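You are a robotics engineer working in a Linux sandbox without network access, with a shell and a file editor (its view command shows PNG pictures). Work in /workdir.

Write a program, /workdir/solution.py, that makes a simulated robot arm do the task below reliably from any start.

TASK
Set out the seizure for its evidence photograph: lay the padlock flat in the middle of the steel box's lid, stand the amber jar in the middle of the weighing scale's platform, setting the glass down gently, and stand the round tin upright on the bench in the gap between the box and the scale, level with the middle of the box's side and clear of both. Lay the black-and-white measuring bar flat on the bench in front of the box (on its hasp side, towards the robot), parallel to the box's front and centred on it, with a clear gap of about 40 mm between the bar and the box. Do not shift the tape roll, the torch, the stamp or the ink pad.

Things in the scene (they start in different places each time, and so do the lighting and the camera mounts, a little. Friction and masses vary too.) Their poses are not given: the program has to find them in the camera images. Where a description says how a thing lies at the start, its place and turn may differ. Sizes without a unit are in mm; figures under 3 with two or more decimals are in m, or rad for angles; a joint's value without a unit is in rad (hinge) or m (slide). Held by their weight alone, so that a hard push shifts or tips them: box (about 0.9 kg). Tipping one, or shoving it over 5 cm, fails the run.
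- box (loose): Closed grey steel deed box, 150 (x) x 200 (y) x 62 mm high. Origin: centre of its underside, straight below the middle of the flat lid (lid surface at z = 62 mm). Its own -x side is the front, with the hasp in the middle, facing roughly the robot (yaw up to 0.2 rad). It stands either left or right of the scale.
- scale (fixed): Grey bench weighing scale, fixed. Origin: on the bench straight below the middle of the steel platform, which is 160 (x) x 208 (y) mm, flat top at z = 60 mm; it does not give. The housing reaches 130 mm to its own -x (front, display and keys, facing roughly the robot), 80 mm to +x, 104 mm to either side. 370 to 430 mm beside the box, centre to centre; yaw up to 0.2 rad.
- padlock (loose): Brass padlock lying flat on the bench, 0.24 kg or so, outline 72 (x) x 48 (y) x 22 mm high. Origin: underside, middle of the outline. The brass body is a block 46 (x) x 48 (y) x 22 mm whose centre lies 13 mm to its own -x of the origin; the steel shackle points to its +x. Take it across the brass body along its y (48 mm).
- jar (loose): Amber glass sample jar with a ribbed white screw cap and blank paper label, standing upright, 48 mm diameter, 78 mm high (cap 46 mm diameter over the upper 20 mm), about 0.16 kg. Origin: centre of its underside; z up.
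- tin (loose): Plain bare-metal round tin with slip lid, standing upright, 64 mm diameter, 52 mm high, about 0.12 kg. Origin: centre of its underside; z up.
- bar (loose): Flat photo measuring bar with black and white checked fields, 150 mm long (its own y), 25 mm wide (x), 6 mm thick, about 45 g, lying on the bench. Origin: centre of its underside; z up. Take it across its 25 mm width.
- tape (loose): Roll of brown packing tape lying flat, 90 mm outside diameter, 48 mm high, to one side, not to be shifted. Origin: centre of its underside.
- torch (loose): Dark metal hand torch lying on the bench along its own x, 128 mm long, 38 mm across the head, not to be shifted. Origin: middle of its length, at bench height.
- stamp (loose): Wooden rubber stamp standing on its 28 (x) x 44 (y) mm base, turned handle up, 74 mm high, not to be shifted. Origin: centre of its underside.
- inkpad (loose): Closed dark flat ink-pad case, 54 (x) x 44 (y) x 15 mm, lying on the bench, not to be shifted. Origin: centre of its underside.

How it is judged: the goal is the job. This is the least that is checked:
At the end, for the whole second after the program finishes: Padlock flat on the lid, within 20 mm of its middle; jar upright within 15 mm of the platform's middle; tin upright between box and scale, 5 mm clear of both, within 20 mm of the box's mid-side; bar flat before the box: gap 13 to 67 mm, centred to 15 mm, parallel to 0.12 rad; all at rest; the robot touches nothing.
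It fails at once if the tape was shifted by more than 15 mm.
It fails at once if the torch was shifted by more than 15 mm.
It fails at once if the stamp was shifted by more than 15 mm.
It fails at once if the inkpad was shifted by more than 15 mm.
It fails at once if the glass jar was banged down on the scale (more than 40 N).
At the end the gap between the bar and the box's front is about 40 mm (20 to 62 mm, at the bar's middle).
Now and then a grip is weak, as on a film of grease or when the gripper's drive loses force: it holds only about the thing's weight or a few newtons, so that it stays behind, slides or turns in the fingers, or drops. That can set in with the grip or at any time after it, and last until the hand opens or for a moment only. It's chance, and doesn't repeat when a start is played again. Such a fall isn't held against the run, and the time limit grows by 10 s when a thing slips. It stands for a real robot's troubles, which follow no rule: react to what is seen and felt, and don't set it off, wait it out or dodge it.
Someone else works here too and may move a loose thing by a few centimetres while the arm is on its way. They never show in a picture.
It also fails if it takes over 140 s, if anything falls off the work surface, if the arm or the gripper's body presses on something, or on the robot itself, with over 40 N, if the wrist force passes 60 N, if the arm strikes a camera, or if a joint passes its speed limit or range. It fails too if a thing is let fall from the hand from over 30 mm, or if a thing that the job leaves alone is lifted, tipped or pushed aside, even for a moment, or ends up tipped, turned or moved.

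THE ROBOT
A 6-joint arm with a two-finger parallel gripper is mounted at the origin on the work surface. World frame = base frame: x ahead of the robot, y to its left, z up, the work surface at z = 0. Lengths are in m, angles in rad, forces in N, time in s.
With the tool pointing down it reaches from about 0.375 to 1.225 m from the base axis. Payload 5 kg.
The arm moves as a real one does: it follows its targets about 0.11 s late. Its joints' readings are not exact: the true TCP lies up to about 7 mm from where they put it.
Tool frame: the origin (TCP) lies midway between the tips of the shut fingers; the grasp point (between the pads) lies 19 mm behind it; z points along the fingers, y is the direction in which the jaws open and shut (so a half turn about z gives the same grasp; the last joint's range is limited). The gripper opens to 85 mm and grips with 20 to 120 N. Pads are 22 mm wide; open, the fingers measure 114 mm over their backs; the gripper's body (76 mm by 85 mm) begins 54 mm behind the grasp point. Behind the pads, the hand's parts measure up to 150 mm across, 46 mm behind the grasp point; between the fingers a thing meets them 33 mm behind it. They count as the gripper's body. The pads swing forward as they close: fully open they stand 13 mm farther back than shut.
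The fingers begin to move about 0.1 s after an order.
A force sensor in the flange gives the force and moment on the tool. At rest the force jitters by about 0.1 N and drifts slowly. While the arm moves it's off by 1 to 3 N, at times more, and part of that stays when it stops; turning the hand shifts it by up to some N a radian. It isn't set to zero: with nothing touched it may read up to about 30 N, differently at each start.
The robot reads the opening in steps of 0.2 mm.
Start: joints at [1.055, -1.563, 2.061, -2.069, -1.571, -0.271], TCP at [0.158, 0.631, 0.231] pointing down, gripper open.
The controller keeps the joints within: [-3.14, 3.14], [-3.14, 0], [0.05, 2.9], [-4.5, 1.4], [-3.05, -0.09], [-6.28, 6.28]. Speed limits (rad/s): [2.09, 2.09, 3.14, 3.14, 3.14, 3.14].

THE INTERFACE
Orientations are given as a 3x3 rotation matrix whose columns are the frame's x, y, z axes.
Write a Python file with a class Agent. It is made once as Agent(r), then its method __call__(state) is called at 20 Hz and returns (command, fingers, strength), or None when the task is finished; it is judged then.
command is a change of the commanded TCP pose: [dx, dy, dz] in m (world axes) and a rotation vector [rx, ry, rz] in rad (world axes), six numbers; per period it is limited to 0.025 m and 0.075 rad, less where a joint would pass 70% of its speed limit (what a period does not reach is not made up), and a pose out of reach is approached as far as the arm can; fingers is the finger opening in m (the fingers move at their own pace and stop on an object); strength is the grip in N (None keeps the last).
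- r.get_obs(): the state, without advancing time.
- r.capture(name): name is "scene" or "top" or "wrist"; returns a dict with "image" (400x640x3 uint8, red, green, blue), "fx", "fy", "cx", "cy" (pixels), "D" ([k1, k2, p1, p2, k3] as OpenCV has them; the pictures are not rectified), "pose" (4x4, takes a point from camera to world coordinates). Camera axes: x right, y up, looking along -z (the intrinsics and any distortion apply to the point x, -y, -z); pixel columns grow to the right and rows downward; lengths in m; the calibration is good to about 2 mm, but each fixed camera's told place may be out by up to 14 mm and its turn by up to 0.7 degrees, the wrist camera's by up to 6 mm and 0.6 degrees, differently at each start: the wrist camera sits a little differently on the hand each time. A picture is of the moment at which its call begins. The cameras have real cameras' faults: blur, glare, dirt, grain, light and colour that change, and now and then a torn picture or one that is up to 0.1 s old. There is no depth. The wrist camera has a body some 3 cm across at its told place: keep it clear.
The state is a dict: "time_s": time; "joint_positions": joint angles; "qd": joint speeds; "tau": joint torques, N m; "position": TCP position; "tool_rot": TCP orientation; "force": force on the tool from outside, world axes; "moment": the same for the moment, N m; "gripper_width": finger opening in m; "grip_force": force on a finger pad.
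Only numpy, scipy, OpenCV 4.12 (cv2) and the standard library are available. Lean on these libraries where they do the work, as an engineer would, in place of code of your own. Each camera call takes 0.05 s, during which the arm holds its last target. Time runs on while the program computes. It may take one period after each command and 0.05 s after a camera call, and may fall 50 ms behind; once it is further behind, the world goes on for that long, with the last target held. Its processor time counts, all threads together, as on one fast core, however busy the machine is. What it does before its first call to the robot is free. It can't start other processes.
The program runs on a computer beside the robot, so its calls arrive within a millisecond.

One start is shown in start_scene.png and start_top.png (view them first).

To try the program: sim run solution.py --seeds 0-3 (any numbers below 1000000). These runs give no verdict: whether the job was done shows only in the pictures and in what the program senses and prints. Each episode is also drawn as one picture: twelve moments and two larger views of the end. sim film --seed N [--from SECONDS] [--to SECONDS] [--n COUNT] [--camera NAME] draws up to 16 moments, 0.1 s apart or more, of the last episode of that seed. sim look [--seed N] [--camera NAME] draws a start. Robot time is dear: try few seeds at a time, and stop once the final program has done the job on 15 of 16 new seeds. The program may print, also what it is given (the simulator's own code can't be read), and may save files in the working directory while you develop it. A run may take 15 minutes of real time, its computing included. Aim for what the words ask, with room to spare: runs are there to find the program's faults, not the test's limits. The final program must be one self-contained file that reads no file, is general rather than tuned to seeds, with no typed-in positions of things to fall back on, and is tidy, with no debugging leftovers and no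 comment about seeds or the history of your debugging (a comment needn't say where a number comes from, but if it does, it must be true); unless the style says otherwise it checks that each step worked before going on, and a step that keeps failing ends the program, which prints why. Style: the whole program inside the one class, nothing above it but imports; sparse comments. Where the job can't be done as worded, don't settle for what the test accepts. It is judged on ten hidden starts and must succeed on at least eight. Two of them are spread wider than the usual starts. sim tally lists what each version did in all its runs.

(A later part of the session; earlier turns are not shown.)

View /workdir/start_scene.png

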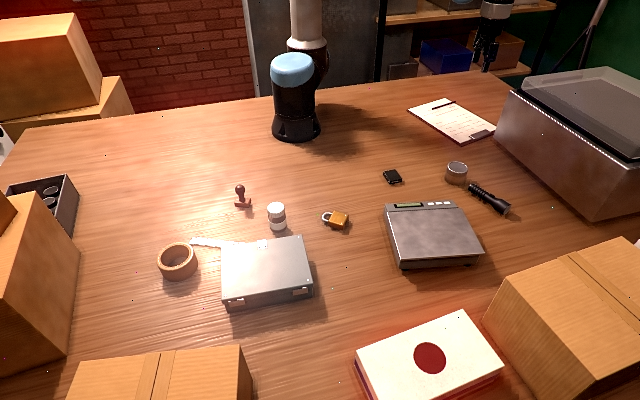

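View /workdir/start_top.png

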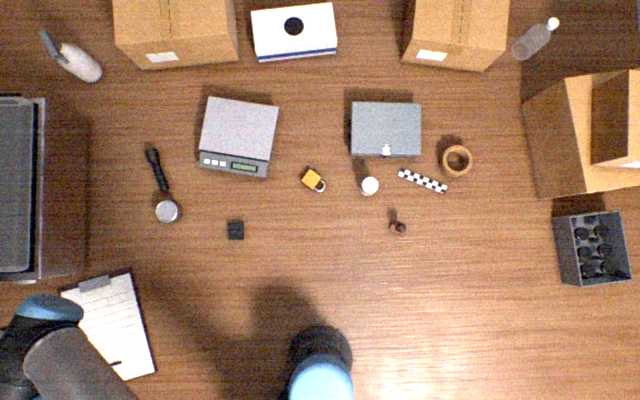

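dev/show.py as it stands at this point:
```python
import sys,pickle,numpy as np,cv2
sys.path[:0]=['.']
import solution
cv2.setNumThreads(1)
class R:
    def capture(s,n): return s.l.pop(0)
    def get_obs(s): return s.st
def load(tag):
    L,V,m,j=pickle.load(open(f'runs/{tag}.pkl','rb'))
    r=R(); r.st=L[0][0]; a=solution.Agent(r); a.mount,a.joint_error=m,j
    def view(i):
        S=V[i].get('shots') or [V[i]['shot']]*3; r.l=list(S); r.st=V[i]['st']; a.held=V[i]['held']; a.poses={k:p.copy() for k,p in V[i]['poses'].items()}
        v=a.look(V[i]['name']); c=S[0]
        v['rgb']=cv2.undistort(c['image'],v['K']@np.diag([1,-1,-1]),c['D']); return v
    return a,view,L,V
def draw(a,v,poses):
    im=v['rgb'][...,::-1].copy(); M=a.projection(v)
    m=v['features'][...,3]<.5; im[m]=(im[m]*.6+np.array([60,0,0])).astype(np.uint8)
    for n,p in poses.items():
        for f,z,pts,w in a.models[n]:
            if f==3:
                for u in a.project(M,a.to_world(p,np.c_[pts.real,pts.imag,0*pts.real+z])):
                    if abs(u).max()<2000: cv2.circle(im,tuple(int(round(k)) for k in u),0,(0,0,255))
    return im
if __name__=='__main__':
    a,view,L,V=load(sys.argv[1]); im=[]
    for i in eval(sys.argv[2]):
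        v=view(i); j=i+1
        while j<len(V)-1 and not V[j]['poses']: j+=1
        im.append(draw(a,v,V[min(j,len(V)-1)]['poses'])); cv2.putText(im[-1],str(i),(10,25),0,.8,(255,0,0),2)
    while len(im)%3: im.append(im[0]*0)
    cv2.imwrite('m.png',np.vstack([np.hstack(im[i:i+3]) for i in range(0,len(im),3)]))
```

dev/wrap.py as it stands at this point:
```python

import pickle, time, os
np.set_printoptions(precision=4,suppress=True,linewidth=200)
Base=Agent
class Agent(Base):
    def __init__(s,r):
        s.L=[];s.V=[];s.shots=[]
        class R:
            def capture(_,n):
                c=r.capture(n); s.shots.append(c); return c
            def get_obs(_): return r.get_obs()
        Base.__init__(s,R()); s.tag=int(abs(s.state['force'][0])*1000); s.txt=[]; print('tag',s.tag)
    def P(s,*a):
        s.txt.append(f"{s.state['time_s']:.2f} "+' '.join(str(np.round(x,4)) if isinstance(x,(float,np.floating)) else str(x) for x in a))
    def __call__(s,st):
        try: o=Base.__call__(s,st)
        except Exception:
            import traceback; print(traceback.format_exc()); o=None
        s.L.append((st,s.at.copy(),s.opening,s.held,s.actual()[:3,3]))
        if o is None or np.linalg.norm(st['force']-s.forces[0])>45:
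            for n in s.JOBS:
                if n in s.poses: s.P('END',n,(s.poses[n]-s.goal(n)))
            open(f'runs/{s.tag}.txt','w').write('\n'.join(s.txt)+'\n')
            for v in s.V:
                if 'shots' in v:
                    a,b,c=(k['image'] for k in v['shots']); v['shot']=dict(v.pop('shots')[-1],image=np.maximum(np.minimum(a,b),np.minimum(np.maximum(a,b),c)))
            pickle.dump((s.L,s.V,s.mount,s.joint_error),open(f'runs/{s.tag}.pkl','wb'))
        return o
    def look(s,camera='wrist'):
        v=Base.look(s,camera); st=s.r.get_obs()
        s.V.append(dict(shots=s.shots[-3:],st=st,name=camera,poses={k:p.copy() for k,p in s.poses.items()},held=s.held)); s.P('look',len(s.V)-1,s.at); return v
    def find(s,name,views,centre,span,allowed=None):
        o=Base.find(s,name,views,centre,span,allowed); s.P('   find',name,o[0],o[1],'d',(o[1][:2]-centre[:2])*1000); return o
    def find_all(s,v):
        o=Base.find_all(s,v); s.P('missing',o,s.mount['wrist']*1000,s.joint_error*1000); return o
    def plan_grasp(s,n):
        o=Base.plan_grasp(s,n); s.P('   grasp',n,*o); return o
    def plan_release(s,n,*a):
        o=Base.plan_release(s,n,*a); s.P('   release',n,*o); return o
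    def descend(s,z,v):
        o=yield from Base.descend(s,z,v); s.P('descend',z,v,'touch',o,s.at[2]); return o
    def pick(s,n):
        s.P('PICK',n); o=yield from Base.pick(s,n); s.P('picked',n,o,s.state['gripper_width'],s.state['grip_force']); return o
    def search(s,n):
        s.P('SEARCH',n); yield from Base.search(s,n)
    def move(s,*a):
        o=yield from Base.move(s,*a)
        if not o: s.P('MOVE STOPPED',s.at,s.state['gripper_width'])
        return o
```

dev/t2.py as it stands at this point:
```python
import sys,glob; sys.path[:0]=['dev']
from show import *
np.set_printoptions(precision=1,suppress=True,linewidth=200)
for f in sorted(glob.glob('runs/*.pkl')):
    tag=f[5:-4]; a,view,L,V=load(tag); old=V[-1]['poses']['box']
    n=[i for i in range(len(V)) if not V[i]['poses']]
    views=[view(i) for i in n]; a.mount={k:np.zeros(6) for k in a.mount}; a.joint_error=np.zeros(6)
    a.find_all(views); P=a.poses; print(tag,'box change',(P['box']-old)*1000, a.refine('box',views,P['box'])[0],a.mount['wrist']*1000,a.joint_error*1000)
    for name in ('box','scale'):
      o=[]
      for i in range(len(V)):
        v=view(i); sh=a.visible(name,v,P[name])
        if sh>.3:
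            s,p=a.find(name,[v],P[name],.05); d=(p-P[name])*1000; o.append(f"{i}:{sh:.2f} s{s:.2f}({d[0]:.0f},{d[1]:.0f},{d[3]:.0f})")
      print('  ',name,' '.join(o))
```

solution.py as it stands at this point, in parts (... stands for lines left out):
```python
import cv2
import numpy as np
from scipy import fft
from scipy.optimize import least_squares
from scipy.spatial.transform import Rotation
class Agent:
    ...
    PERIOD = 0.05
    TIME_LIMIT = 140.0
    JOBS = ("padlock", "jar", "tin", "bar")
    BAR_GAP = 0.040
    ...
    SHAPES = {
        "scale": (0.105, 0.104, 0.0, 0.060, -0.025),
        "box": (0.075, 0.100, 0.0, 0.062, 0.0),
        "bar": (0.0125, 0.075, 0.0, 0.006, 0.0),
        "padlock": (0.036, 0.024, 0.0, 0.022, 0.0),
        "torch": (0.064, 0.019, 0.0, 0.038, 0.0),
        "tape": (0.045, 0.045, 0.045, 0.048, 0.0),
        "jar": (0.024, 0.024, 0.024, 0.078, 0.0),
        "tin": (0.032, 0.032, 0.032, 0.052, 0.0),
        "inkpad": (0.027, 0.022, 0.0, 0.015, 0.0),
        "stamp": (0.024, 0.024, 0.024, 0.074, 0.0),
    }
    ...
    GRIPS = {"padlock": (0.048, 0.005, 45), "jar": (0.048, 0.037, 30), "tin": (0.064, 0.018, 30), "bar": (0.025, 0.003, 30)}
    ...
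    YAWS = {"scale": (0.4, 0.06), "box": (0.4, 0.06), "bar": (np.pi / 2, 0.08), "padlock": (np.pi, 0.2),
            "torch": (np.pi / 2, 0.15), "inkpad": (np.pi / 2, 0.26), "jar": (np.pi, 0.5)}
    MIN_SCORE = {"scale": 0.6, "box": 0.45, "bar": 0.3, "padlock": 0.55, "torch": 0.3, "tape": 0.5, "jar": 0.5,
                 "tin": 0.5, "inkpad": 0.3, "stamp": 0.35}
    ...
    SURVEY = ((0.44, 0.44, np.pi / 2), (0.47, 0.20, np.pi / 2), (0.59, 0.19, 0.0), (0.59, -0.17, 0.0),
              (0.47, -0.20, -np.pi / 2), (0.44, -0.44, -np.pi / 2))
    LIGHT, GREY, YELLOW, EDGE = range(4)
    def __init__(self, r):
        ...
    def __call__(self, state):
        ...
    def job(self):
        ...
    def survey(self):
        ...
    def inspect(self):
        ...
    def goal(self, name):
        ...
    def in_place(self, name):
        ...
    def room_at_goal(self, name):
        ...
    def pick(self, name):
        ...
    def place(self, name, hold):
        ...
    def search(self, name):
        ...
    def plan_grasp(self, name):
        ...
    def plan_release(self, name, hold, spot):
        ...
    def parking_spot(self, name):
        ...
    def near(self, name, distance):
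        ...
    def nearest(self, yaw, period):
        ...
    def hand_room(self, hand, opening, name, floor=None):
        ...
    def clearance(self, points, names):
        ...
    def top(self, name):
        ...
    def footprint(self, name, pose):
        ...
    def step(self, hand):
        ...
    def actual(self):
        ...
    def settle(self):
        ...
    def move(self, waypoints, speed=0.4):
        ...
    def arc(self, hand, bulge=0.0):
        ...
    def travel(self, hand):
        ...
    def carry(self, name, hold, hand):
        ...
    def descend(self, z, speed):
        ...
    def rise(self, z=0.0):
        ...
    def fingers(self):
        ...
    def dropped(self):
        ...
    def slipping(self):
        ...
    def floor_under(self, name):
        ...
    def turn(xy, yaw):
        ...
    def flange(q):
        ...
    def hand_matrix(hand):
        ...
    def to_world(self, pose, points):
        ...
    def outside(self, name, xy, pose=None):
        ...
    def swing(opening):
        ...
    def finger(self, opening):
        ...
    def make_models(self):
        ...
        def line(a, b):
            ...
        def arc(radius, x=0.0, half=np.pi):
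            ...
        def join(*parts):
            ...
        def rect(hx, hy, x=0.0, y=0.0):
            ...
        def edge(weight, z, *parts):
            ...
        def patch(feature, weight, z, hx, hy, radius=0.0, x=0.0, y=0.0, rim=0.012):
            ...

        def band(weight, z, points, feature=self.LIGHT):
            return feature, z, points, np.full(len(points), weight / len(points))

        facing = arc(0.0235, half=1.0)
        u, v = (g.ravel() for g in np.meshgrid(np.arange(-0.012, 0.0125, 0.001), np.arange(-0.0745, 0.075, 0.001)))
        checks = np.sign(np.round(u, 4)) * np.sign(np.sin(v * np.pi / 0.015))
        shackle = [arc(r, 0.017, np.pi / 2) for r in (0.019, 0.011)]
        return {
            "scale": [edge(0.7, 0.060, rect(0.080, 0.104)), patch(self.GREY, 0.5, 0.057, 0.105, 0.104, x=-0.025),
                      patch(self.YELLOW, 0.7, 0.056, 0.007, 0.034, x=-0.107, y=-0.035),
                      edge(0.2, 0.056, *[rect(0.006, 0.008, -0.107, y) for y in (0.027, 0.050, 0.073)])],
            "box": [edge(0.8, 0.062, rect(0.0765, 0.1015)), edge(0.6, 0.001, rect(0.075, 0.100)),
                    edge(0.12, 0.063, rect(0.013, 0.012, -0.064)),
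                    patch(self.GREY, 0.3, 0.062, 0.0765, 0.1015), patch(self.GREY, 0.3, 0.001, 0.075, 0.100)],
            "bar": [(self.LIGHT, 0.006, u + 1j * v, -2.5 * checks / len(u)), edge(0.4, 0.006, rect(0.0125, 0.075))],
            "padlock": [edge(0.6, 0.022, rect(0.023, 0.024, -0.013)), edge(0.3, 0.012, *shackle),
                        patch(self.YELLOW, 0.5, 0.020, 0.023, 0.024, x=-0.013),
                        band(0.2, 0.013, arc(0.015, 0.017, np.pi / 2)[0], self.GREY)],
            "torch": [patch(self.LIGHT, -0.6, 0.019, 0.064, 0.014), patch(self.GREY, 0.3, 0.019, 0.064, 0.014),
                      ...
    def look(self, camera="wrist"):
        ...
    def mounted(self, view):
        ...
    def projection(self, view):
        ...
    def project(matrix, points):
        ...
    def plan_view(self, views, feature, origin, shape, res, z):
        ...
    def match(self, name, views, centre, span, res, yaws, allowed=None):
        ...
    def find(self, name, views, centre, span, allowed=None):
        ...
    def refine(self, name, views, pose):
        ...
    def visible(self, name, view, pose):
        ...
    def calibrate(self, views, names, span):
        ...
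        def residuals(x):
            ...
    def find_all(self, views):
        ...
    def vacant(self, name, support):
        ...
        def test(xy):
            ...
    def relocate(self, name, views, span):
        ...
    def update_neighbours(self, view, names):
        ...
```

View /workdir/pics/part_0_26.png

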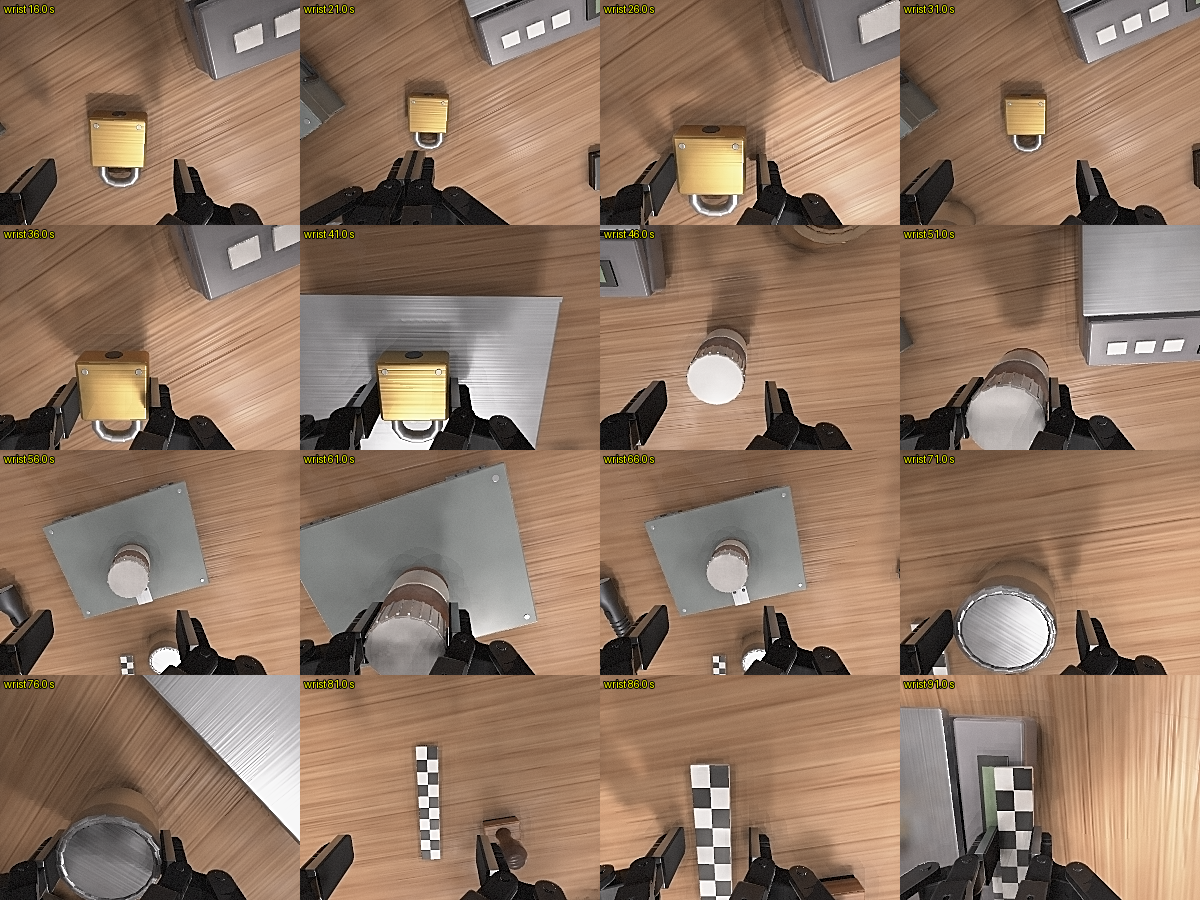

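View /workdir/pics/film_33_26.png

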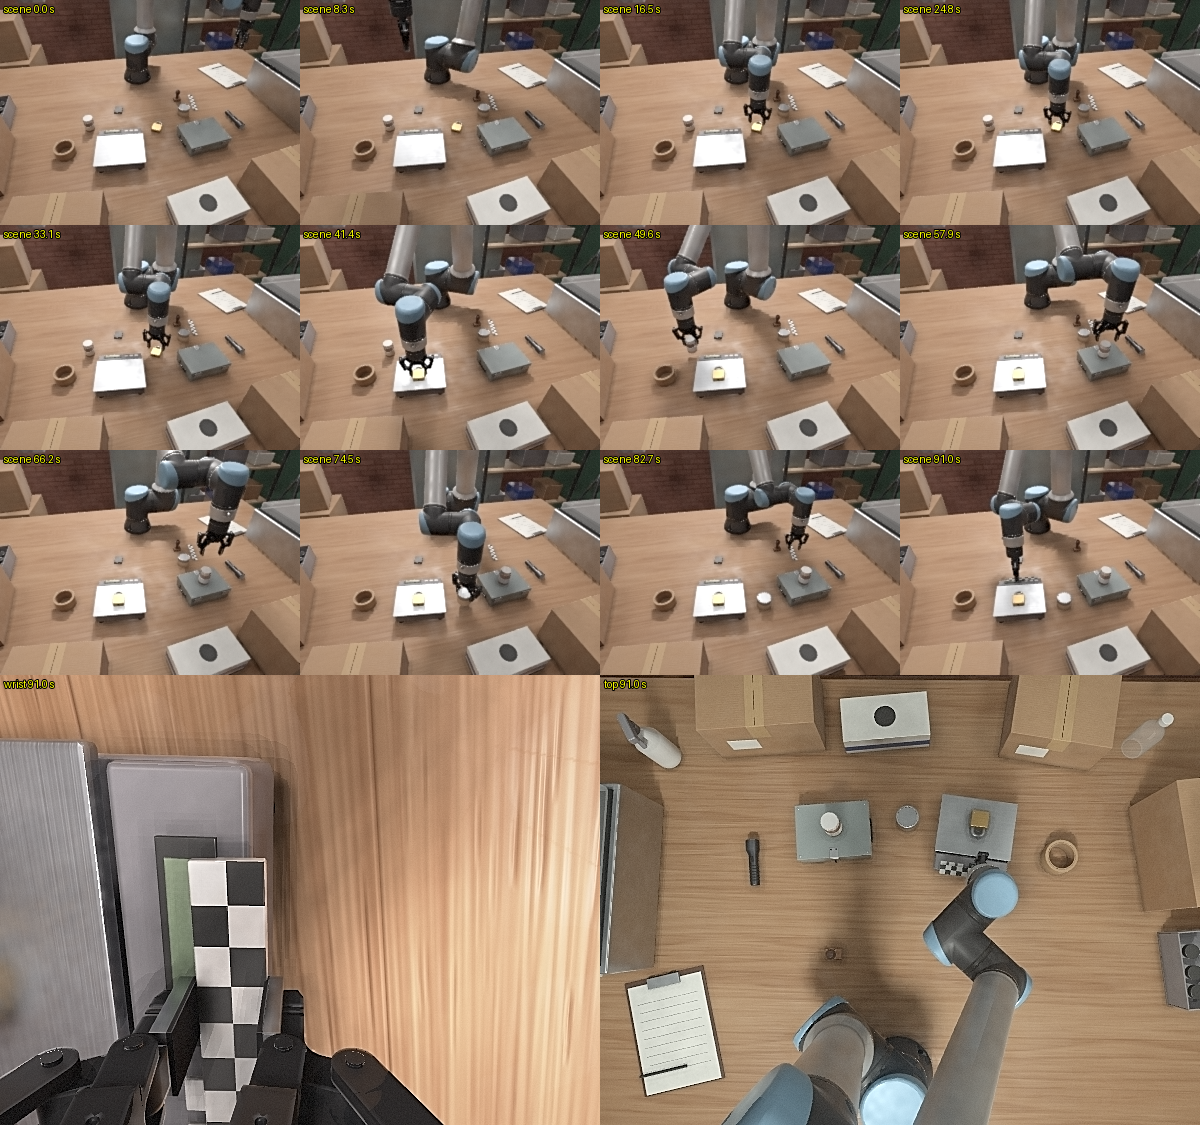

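```bash
cd /workdir; python3 - <<'E'
s=open('dev/wrap.py').read()
s=s.replace("""for x in a))
""","""for x in a))
        s.fh.write(s.txt[-1]+'\\n'); s.fh.flush()
""").replace("s.txt=[];","s.txt=[]; s.fh=open(f'runs/{s.tag}.txt','w');").replace("            open(f'runs/{s.tag}.txt','w').write('\\n'.join(s.txt)+'\\n')\n","")
s=s.replace("np.linalg.norm(st['force']-s.forces[0])>45","np.linalg.norm(st['force']-s.forces[0])>35")
open('dev/wrap.py','w').write(s)
E
(cat solution.py dev/wrap.py; printf '    def job(s):\n        yield from s.survey()\n') > dev/surv.py; sim run dev/surv.py --seeds 26,30-36 | grep "seed.*ran\|tag\|Stop"
cat > dev/t3.py <<'E'
import sys,glob,os; sys.path[:0]=['dev']
from show import *
from multiprocessing import Pool
np.set_printoptions(precision=2,suppress=True,linewidth=200)
def one(f):
    tag=f[5:-4]; a,view,L,V=load(tag)
    views=[view(i) for i in range(len(V)) if not V[i]['poses']]; a.mount={k:np.zeros(6) for k in a.mount}; a.joint_error=np.zeros(6)
    a.poses={}
    s1,p1=a.find('scale',views,np.array([.63,0,0]),(.17,.42)); s2,p2=a.find('scale',views,np.array([.63,0,0]),(.17,.42),lambda g:abs(g[...,1]-p1[1])>.25)
    M=a.models['scale']; o=[]
    for p in (p1,p2):
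        o.append([])
        for l in M:
            a.models['scale']=[l]; o[-1].append(a.match('scale',views,p,.0008,.0015,p[3:])[0])
    return f"{tag:6} {s1:.2f} {p1[1]:.2f} {np.array(o[0])} | {s2:.2f} {p2[1]:.2f} {np.array(o[1])}"
print('\n'.join(Pool(4).map(one,sorted(glob.glob('runs/*.pkl')))))
E
OMP_NUM_THREADS=1 python3 dev/t3.py; python3 dev/show.py 8948 'range(0,6)'
```

View /workdir/m.png

```text
seed 26: ran (14.48 s, 3.68 s of it while the program computed)
    tag 8948
seed 30: ran (13.5 s, 2.75 s of it while the program computed)
    tag 3822
seed 31: ran (14.25 s, 3.4 s of it while the program computed)
    tag 17099
seed 32: ran (14.28 s, 3.48 s of it while the program computed)
    tag 6919
seed 33: ran (14.04 s, 3.24 s of it while the program computed)
    tag 1103
seed 34: ran (14.56 s, 3.76 s of it while the program computed)
    tag 24405
seed 35: ran (15.07 s, 4.27 s of it while the program computed)
    tag 9465
seed 36: ran (14.35 s, 3.55 s of it while the program computed)
    tag 13183
10417  0.99 -0.27 [0.34 0.29 0.32 0.04] | 0.62 0.13 [ 0.36  0.25 -0.    0.01]
1103   0.78 0.22 [0.25 0.34 0.17 0.02] | 0.60 -0.19 [0.26 0.32 0.03 0.01]
13183  0.76 -0.14 [0.26 0.24 0.24 0.02] | 0.50 0.26 [ 0.27  0.23 -0.    0.  ]
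1550   0.77 -0.11 [0.24 0.23 0.27 0.04] | 0.40 0.29 [0.19 0.19 0.   0.01]
17099  0.96 0.24 [0.26 0.26 0.39 0.05] | 0.52 -0.17 [ 0.27  0.25 -0.01 -0.  ]
17679  0.95 0.12 [0.3  0.32 0.29 0.03] | 0.65 -0.29 [0.29 0.32 0.03 0.01]
21480  0.79 -0.23 [0.19 0.24 0.33 0.04] | 0.52 0.16 [0.27 0.22 0.02 0.01]
2278   0.68 0.15 [0.18 0.31 0.16 0.03] | 0.59 -0.27 [0.26 0.32 0.   0.01]
24405  0.92 -0.22 [0.25 0.3  0.31 0.06] | 0.55 0.19 [0.26 0.25 0.04 0.  ]
2857   0.73 0.32 [0.27 0.29 0.17 0.  ] | 0.58 -0.09 [0.28 0.23 0.05 0.01]
3503   0.78 0.27 [0.28 0.28 0.21 0.01] | 0.62 -0.15 [0.29 0.32 0.01 0.  ]
3822   0.82 -0.24 [0.21 0.32 0.25 0.04] | 0.55 0.16 [0.24 0.31 0.01 0.  ]
392    0.87 -0.26 [0.3  0.27 0.26 0.03] | 0.63 0.16 [0.32 0.3  0.01 0.  ]
4459   0.93 0.11 [0.29 0.26 0.33 0.05] | 0.55 -0.29 [ 0.33  0.22 -0.   -0.  ]
4654   0.93 0.21 [0.31 0.27 0.33 0.01] | 0.65 -0.18 [0.32 0.3  0.02 0.01]
628    1.06 -0.23 [0.37 0.32 0.33 0.03] | 0.64 0.15 [0.36 0.26 0.01 0.  ]
6758   0.95 0.18 [0.26 0.31 0.33 0.05] | 0.65 -0.20 [0.32 0.3  0.02 0.01]
6919   0.98 0.20 [0.34 0.29 0.32 0.03] | 0.55 -0.19 [0.24 0.28 0.02 0.01]
7525   0.99 0.28 [0.26 0.29 0.4  0.04] | 0.57 -0.12 [ 0.31  0.26 -0.    0.  ]
8141   0.93 -0.14 [0.3  0.3  0.3  0.04] | 0.66 0.26 [0.31 0.32 0.02 0.01]
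8373   0.98 -0.28 [0.37 0.34 0.23 0.04] | 0.69 0.10 [0.36 0.32 0.01 0.  ]
8948   0.58 0.19 [0.28 0.28 0.01 0.01] | 0.58 -0.20 [0.2  0.23 0.09 0.05]
9465   1.17 0.27 [0.43 0.39 0.31 0.05] | 0.63 -0.14 [ 0.37  0.31 -0.05  0.  ]
```

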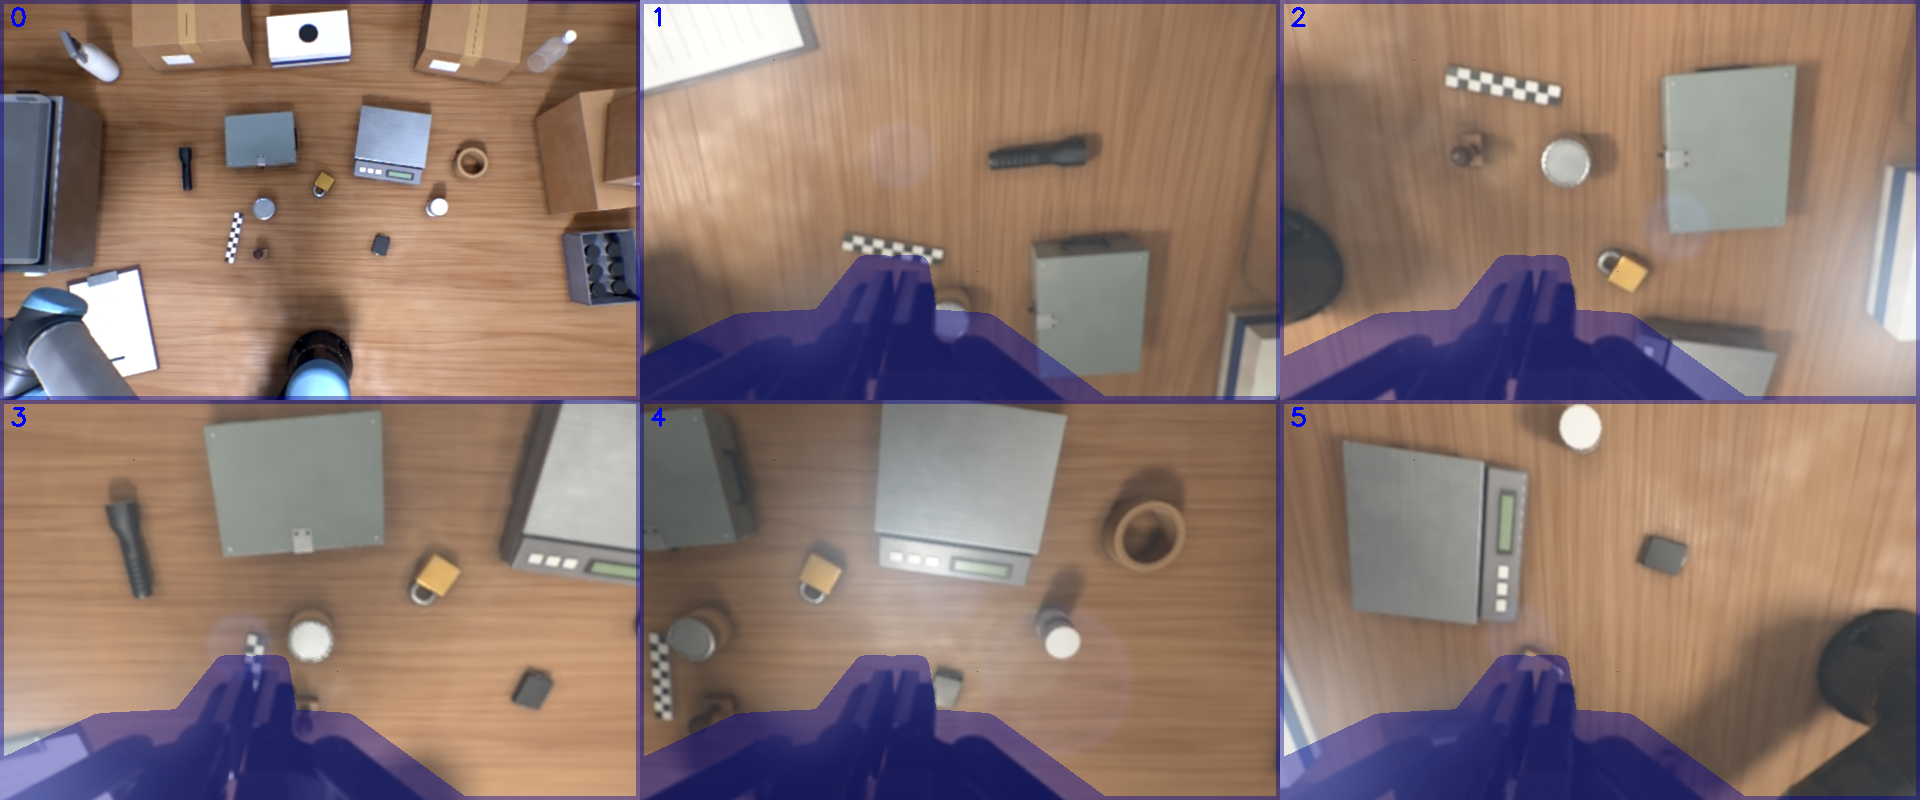

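```bash
cd /workdir; cat > dev/t4.py <<'E'
import sys,glob,os; sys.path[:0]=['dev']
from show import *
from multiprocessing import Pool
np.set_printoptions(precision=2,suppress=True,linewidth=200)
def one(f):
    tag=f[5:-4]; a,view,L,V=load(tag); cal=a.mount,a.joint_error
    views=[view(i) for i in range(len(V)) if not V[i]['poses']]; a.mount={k:np.zeros(6) for k in a.mount}; a.joint_error=np.zeros(6)
    a.poses={}
    s1,p1=a.find('scale',views,np.array([.63,0,0]),(.17,.42)); s2,p2=a.find('scale',views,np.array([.63,0,0]),(.17,.42),lambda g:abs(g[...,1]-p1[1])>.25)
    o=[sorted(a.match('scale',[v],p,.025,.002,p[3]+np.array([-.03,0,.03]))[0] for v in views if a.visible('scale',v,p)>.7)[::-1] for p in (p1,p2)]
    t=f"{tag:6} {np.array(o[0])} | {np.array(o[1])}\n      padlock margins "
    a.mount,a.joint_error=cal
    for i in range(len(V)-1):
        if V[i]['poses'] and V[i]['held'] is None:
            v=view(i); p=V[i+1]['poses']['padlock']
            if tag=='4654' and p[2]>0: p=np.array([.6865,-.1734,.062,-.064])
            if a.visible('padlock',v,p)>.99 and np.linalg.norm(V[i]['st']['position'][:2]-p[:2])<.06:
                c=p[:2]+a.turn([-.013,0],p[3]); S=[]
                for k in range(4):
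                    y=p[3]+k*np.pi/2; S.append(a.refine('padlock',[v],np.r_[c+a.turn([.013,0],y),p[2],y])[0])
                t+=f"{'L' if p[2] else ''}{S[0]-max(S[1:]):.2f} "
    return t
print('\n'.join(Pool(4).map(one,sorted(glob.glob('runs/*.pkl')))))
E
OMP_NUM_THREADS=1 python3 dev/t4.py
```

```text
10417  [1.37 1.2  1.06] | [0.85 0.76 0.75]
      padlock margins 0.28 0.21 L0.09 
1103   [1.35 1.34 1.27 0.7 ] | [0.93 0.86 0.69]
      padlock margins 
13183  [1.05 0.79] | [0.74 0.61 0.54 0.49]
      padlock margins 
1550   [1.35 1.22 1.15 1.06] | [0.81 0.76 0.58]
      padlock margins 0.32 0.28 L0.09 
17099  [1.4  1.22 1.03 0.75] | [0.79 0.75 0.7 ]
      padlock margins 
17679  [1.21 1.13 1.08 1.01] | [0.87 0.82 0.7 ]
      padlock margins 0.35 
21480  [1.11 0.99 0.62] | [0.74 0.7  0.61]
      padlock margins 0.40 0.36 L0.12 
2278   [1.38 1.19 0.94 0.56] | [0.81 0.76 0.72]
      padlock margins 0.44 0.33 L0.11 
24405  [1.32 1.23 1.18] | [0.81 0.78 0.75 0.53]
      padlock margins 
2857   [1.36 1.25 1.13] | [0.76 0.63 0.58]
      padlock margins 0.41 0.33 L0.16 
3503   [1.15 1.1  1.03 0.81] | [0.83 0.77 0.72]
      padlock margins 0.29 0.33 L0.07 
3822   [1.49 1.26] | [0.82 0.76 0.75]
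      padlock margins 
392    [1.2  1.04 0.8 ] | [0.89 0.81 0.75]
      padlock margins 0.42 0.41 L0.16 
4459   [1.24 1.   0.94 0.92] | [0.79 0.78]
      padlock margins 0.42 0.42 L0.09 
4654   [1.39 1.04 0.66] | [0.86 0.71]
      padlock margins 0.30 0.15 L0.04 L0.03 L0.02 L0.04 L0.03 L0.02 L0.04 L0.04 L0.03 L0.04 L0.04 L0.02 
628    [1.32 1.2  1.1 ] | [0.88 0.82 0.56]
      padlock margins 0.24 0.24 L0.03 
6758   [1.32 1.27 1.23 0.67] | [0.89 0.75 0.74]
      padlock margins 0.31 0.27 L0.09 
6919   [1.27 1.12 0.76] | [0.88 0.85]
      padlock margins 
7525   [1.18 1.08 1.05] | [0.86 0.78 0.63]
      padlock margins 0.21 0.20 L0.03 
8141   [1.4  0.97 0.89] | [0.88 0.85 0.77 0.69]
      padlock margins 0.37 0.23 L0.10 
8373   [1.31 1.09] | [0.93 0.86 0.83]
      padlock margins 0.32 0.32 L0.13 
8948   [0.9  0.87 0.77 0.69] | [1.44 1.06 0.77]
      padlock margins 
9465   [1.25 1.25 1.15 1.07] | [0.82 0.76 0.65 0.57]
      padlock margins
```

```bash
cd /workdir; python3 - <<'E'
s=open('solution.py').read()
def cut(a,b,new):
    global s
    i=s.index(a); j=s.index(b,i); s=s[:i]+new+s[j:]
cut("        shackle = [arc","        return {",'''        shackle = [join(arc(r, 0.017, np.pi / 2), line((0.011, r), (0.017, r)), line((0.011, -r), (0.017, -r)))
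                   for r in (0.019, 0.015, 0.011, 0.007)]
''')
cut('            "padlock": [edge(','            "torch": [','''            "padlock": [edge(0.6, 0.022, rect(0.023, 0.024, -0.013)), patch(self.YELLOW, 0.5, 0.020, 0.023, 0.024, x=-0.013),
                        edge(0.4, 0.012, shackle[0], shackle[2]), band(0.15, 0.013, shackle[1][0], self.GREY),
                        band(0.25, 0.014, shackle[1][0]), band(-0.25, 0.011, shackle[3][0])],
''')
s=s.replace("edge(0.2, 0.056, *[rect(0.006","edge(0.35, 0.056, rect(0.007, 0.034, -0.107, -0.035),\n                           *[rect(0.006")
open('solution.py','w').write(s)
E
OMP_NUM_THREADS=1 python3 dev/t4.py
```

```text
10417  [1.45 1.25 1.16] | [0.92 0.81 0.77]
      padlock margins 0.39 0.30 L0.28 
1103   [1.54 1.49 1.38 0.73] | [0.95 0.87 0.69]
      padlock margins 
13183  [1.19 0.88] | [0.79 0.65 0.55 0.51]
      padlock margins 
1550   [1.43 1.3  1.25 1.17] | [0.84 0.8  0.59]
      padlock margins 0.45 0.39 L0.15 
17099  [1.48 1.32 1.11 0.8 ] | [0.8  0.78 0.72]
      padlock margins 
17679  [1.32 1.23 1.18 1.11] | [0.86 0.85 0.71]
      padlock margins 0.49 
21480  [1.22 1.09 0.71] | [0.76 0.72 0.61]
      padlock margins 0.62 0.62 L0.43 
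2278   [1.51 1.3  1.01 0.57] | [0.82 0.78 0.73]
      padlock margins 0.70 0.48 L0.41 
24405  [1.42 1.33 1.29] | [0.83 0.82 0.81 0.53]
      padlock margins 
2857   [1.46 1.35 1.23] | [0.83 0.64 0.61]
      padlock margins 0.69 0.65 L0.47 
3503   [1.24 1.2  1.14 0.87] | [0.83 0.77 0.72]
      padlock margins 0.42 0.42 L0.24 
3822   [1.63 1.34 1.3 ] | [0.85 0.77 0.76]
      padlock margins 
392    [1.29 1.12 0.89] | [0.91 0.83 0.78]
      padlock margins 0.70 0.70 L0.40 
4459   [1.33 1.07 1.04 1.01] | [0.84 0.8 ]
      padlock margins 0.69 0.67 L0.39 
4654   [1.47 1.11 0.69] | [0.89 0.72]
      padlock margins 0.46 0.22 L0.11 L0.07 L0.05 L0.11 L0.09 L0.05 L0.11 L0.09 L0.06 L0.11 L0.08 L0.06 
628    [1.42 1.3  1.2 ] | [0.89 0.82 0.56]
      padlock margins 0.36 0.32 L0.05 
6758   [1.43 1.35 1.34 0.67] | [0.94 0.78 0.77]
      padlock margins 0.36 0.28 L0.13 
6919   [1.39 1.19 0.79] | [0.9  0.88]
      padlock margins 
7525   [1.26 1.19 1.13] | [0.9  0.82 0.66]
      padlock margins 0.31 0.28 L0.22 
8141   [1.51 1.07 0.97] | [0.88 0.88 0.78 0.7 ]
      padlock margins 0.42 0.29 L0.18 
8373   [1.39 1.17] | [0.95 0.87 0.83]
      padlock margins 0.52 0.52 L0.39 
8948   [1.53 1.19 0.86] | [0.93 0.89 0.78 0.69]
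      padlock margins 
9465   [1.34 1.33 1.22 1.15] | [0.83 0.78 0.66 0.58]
      padlock margins
```

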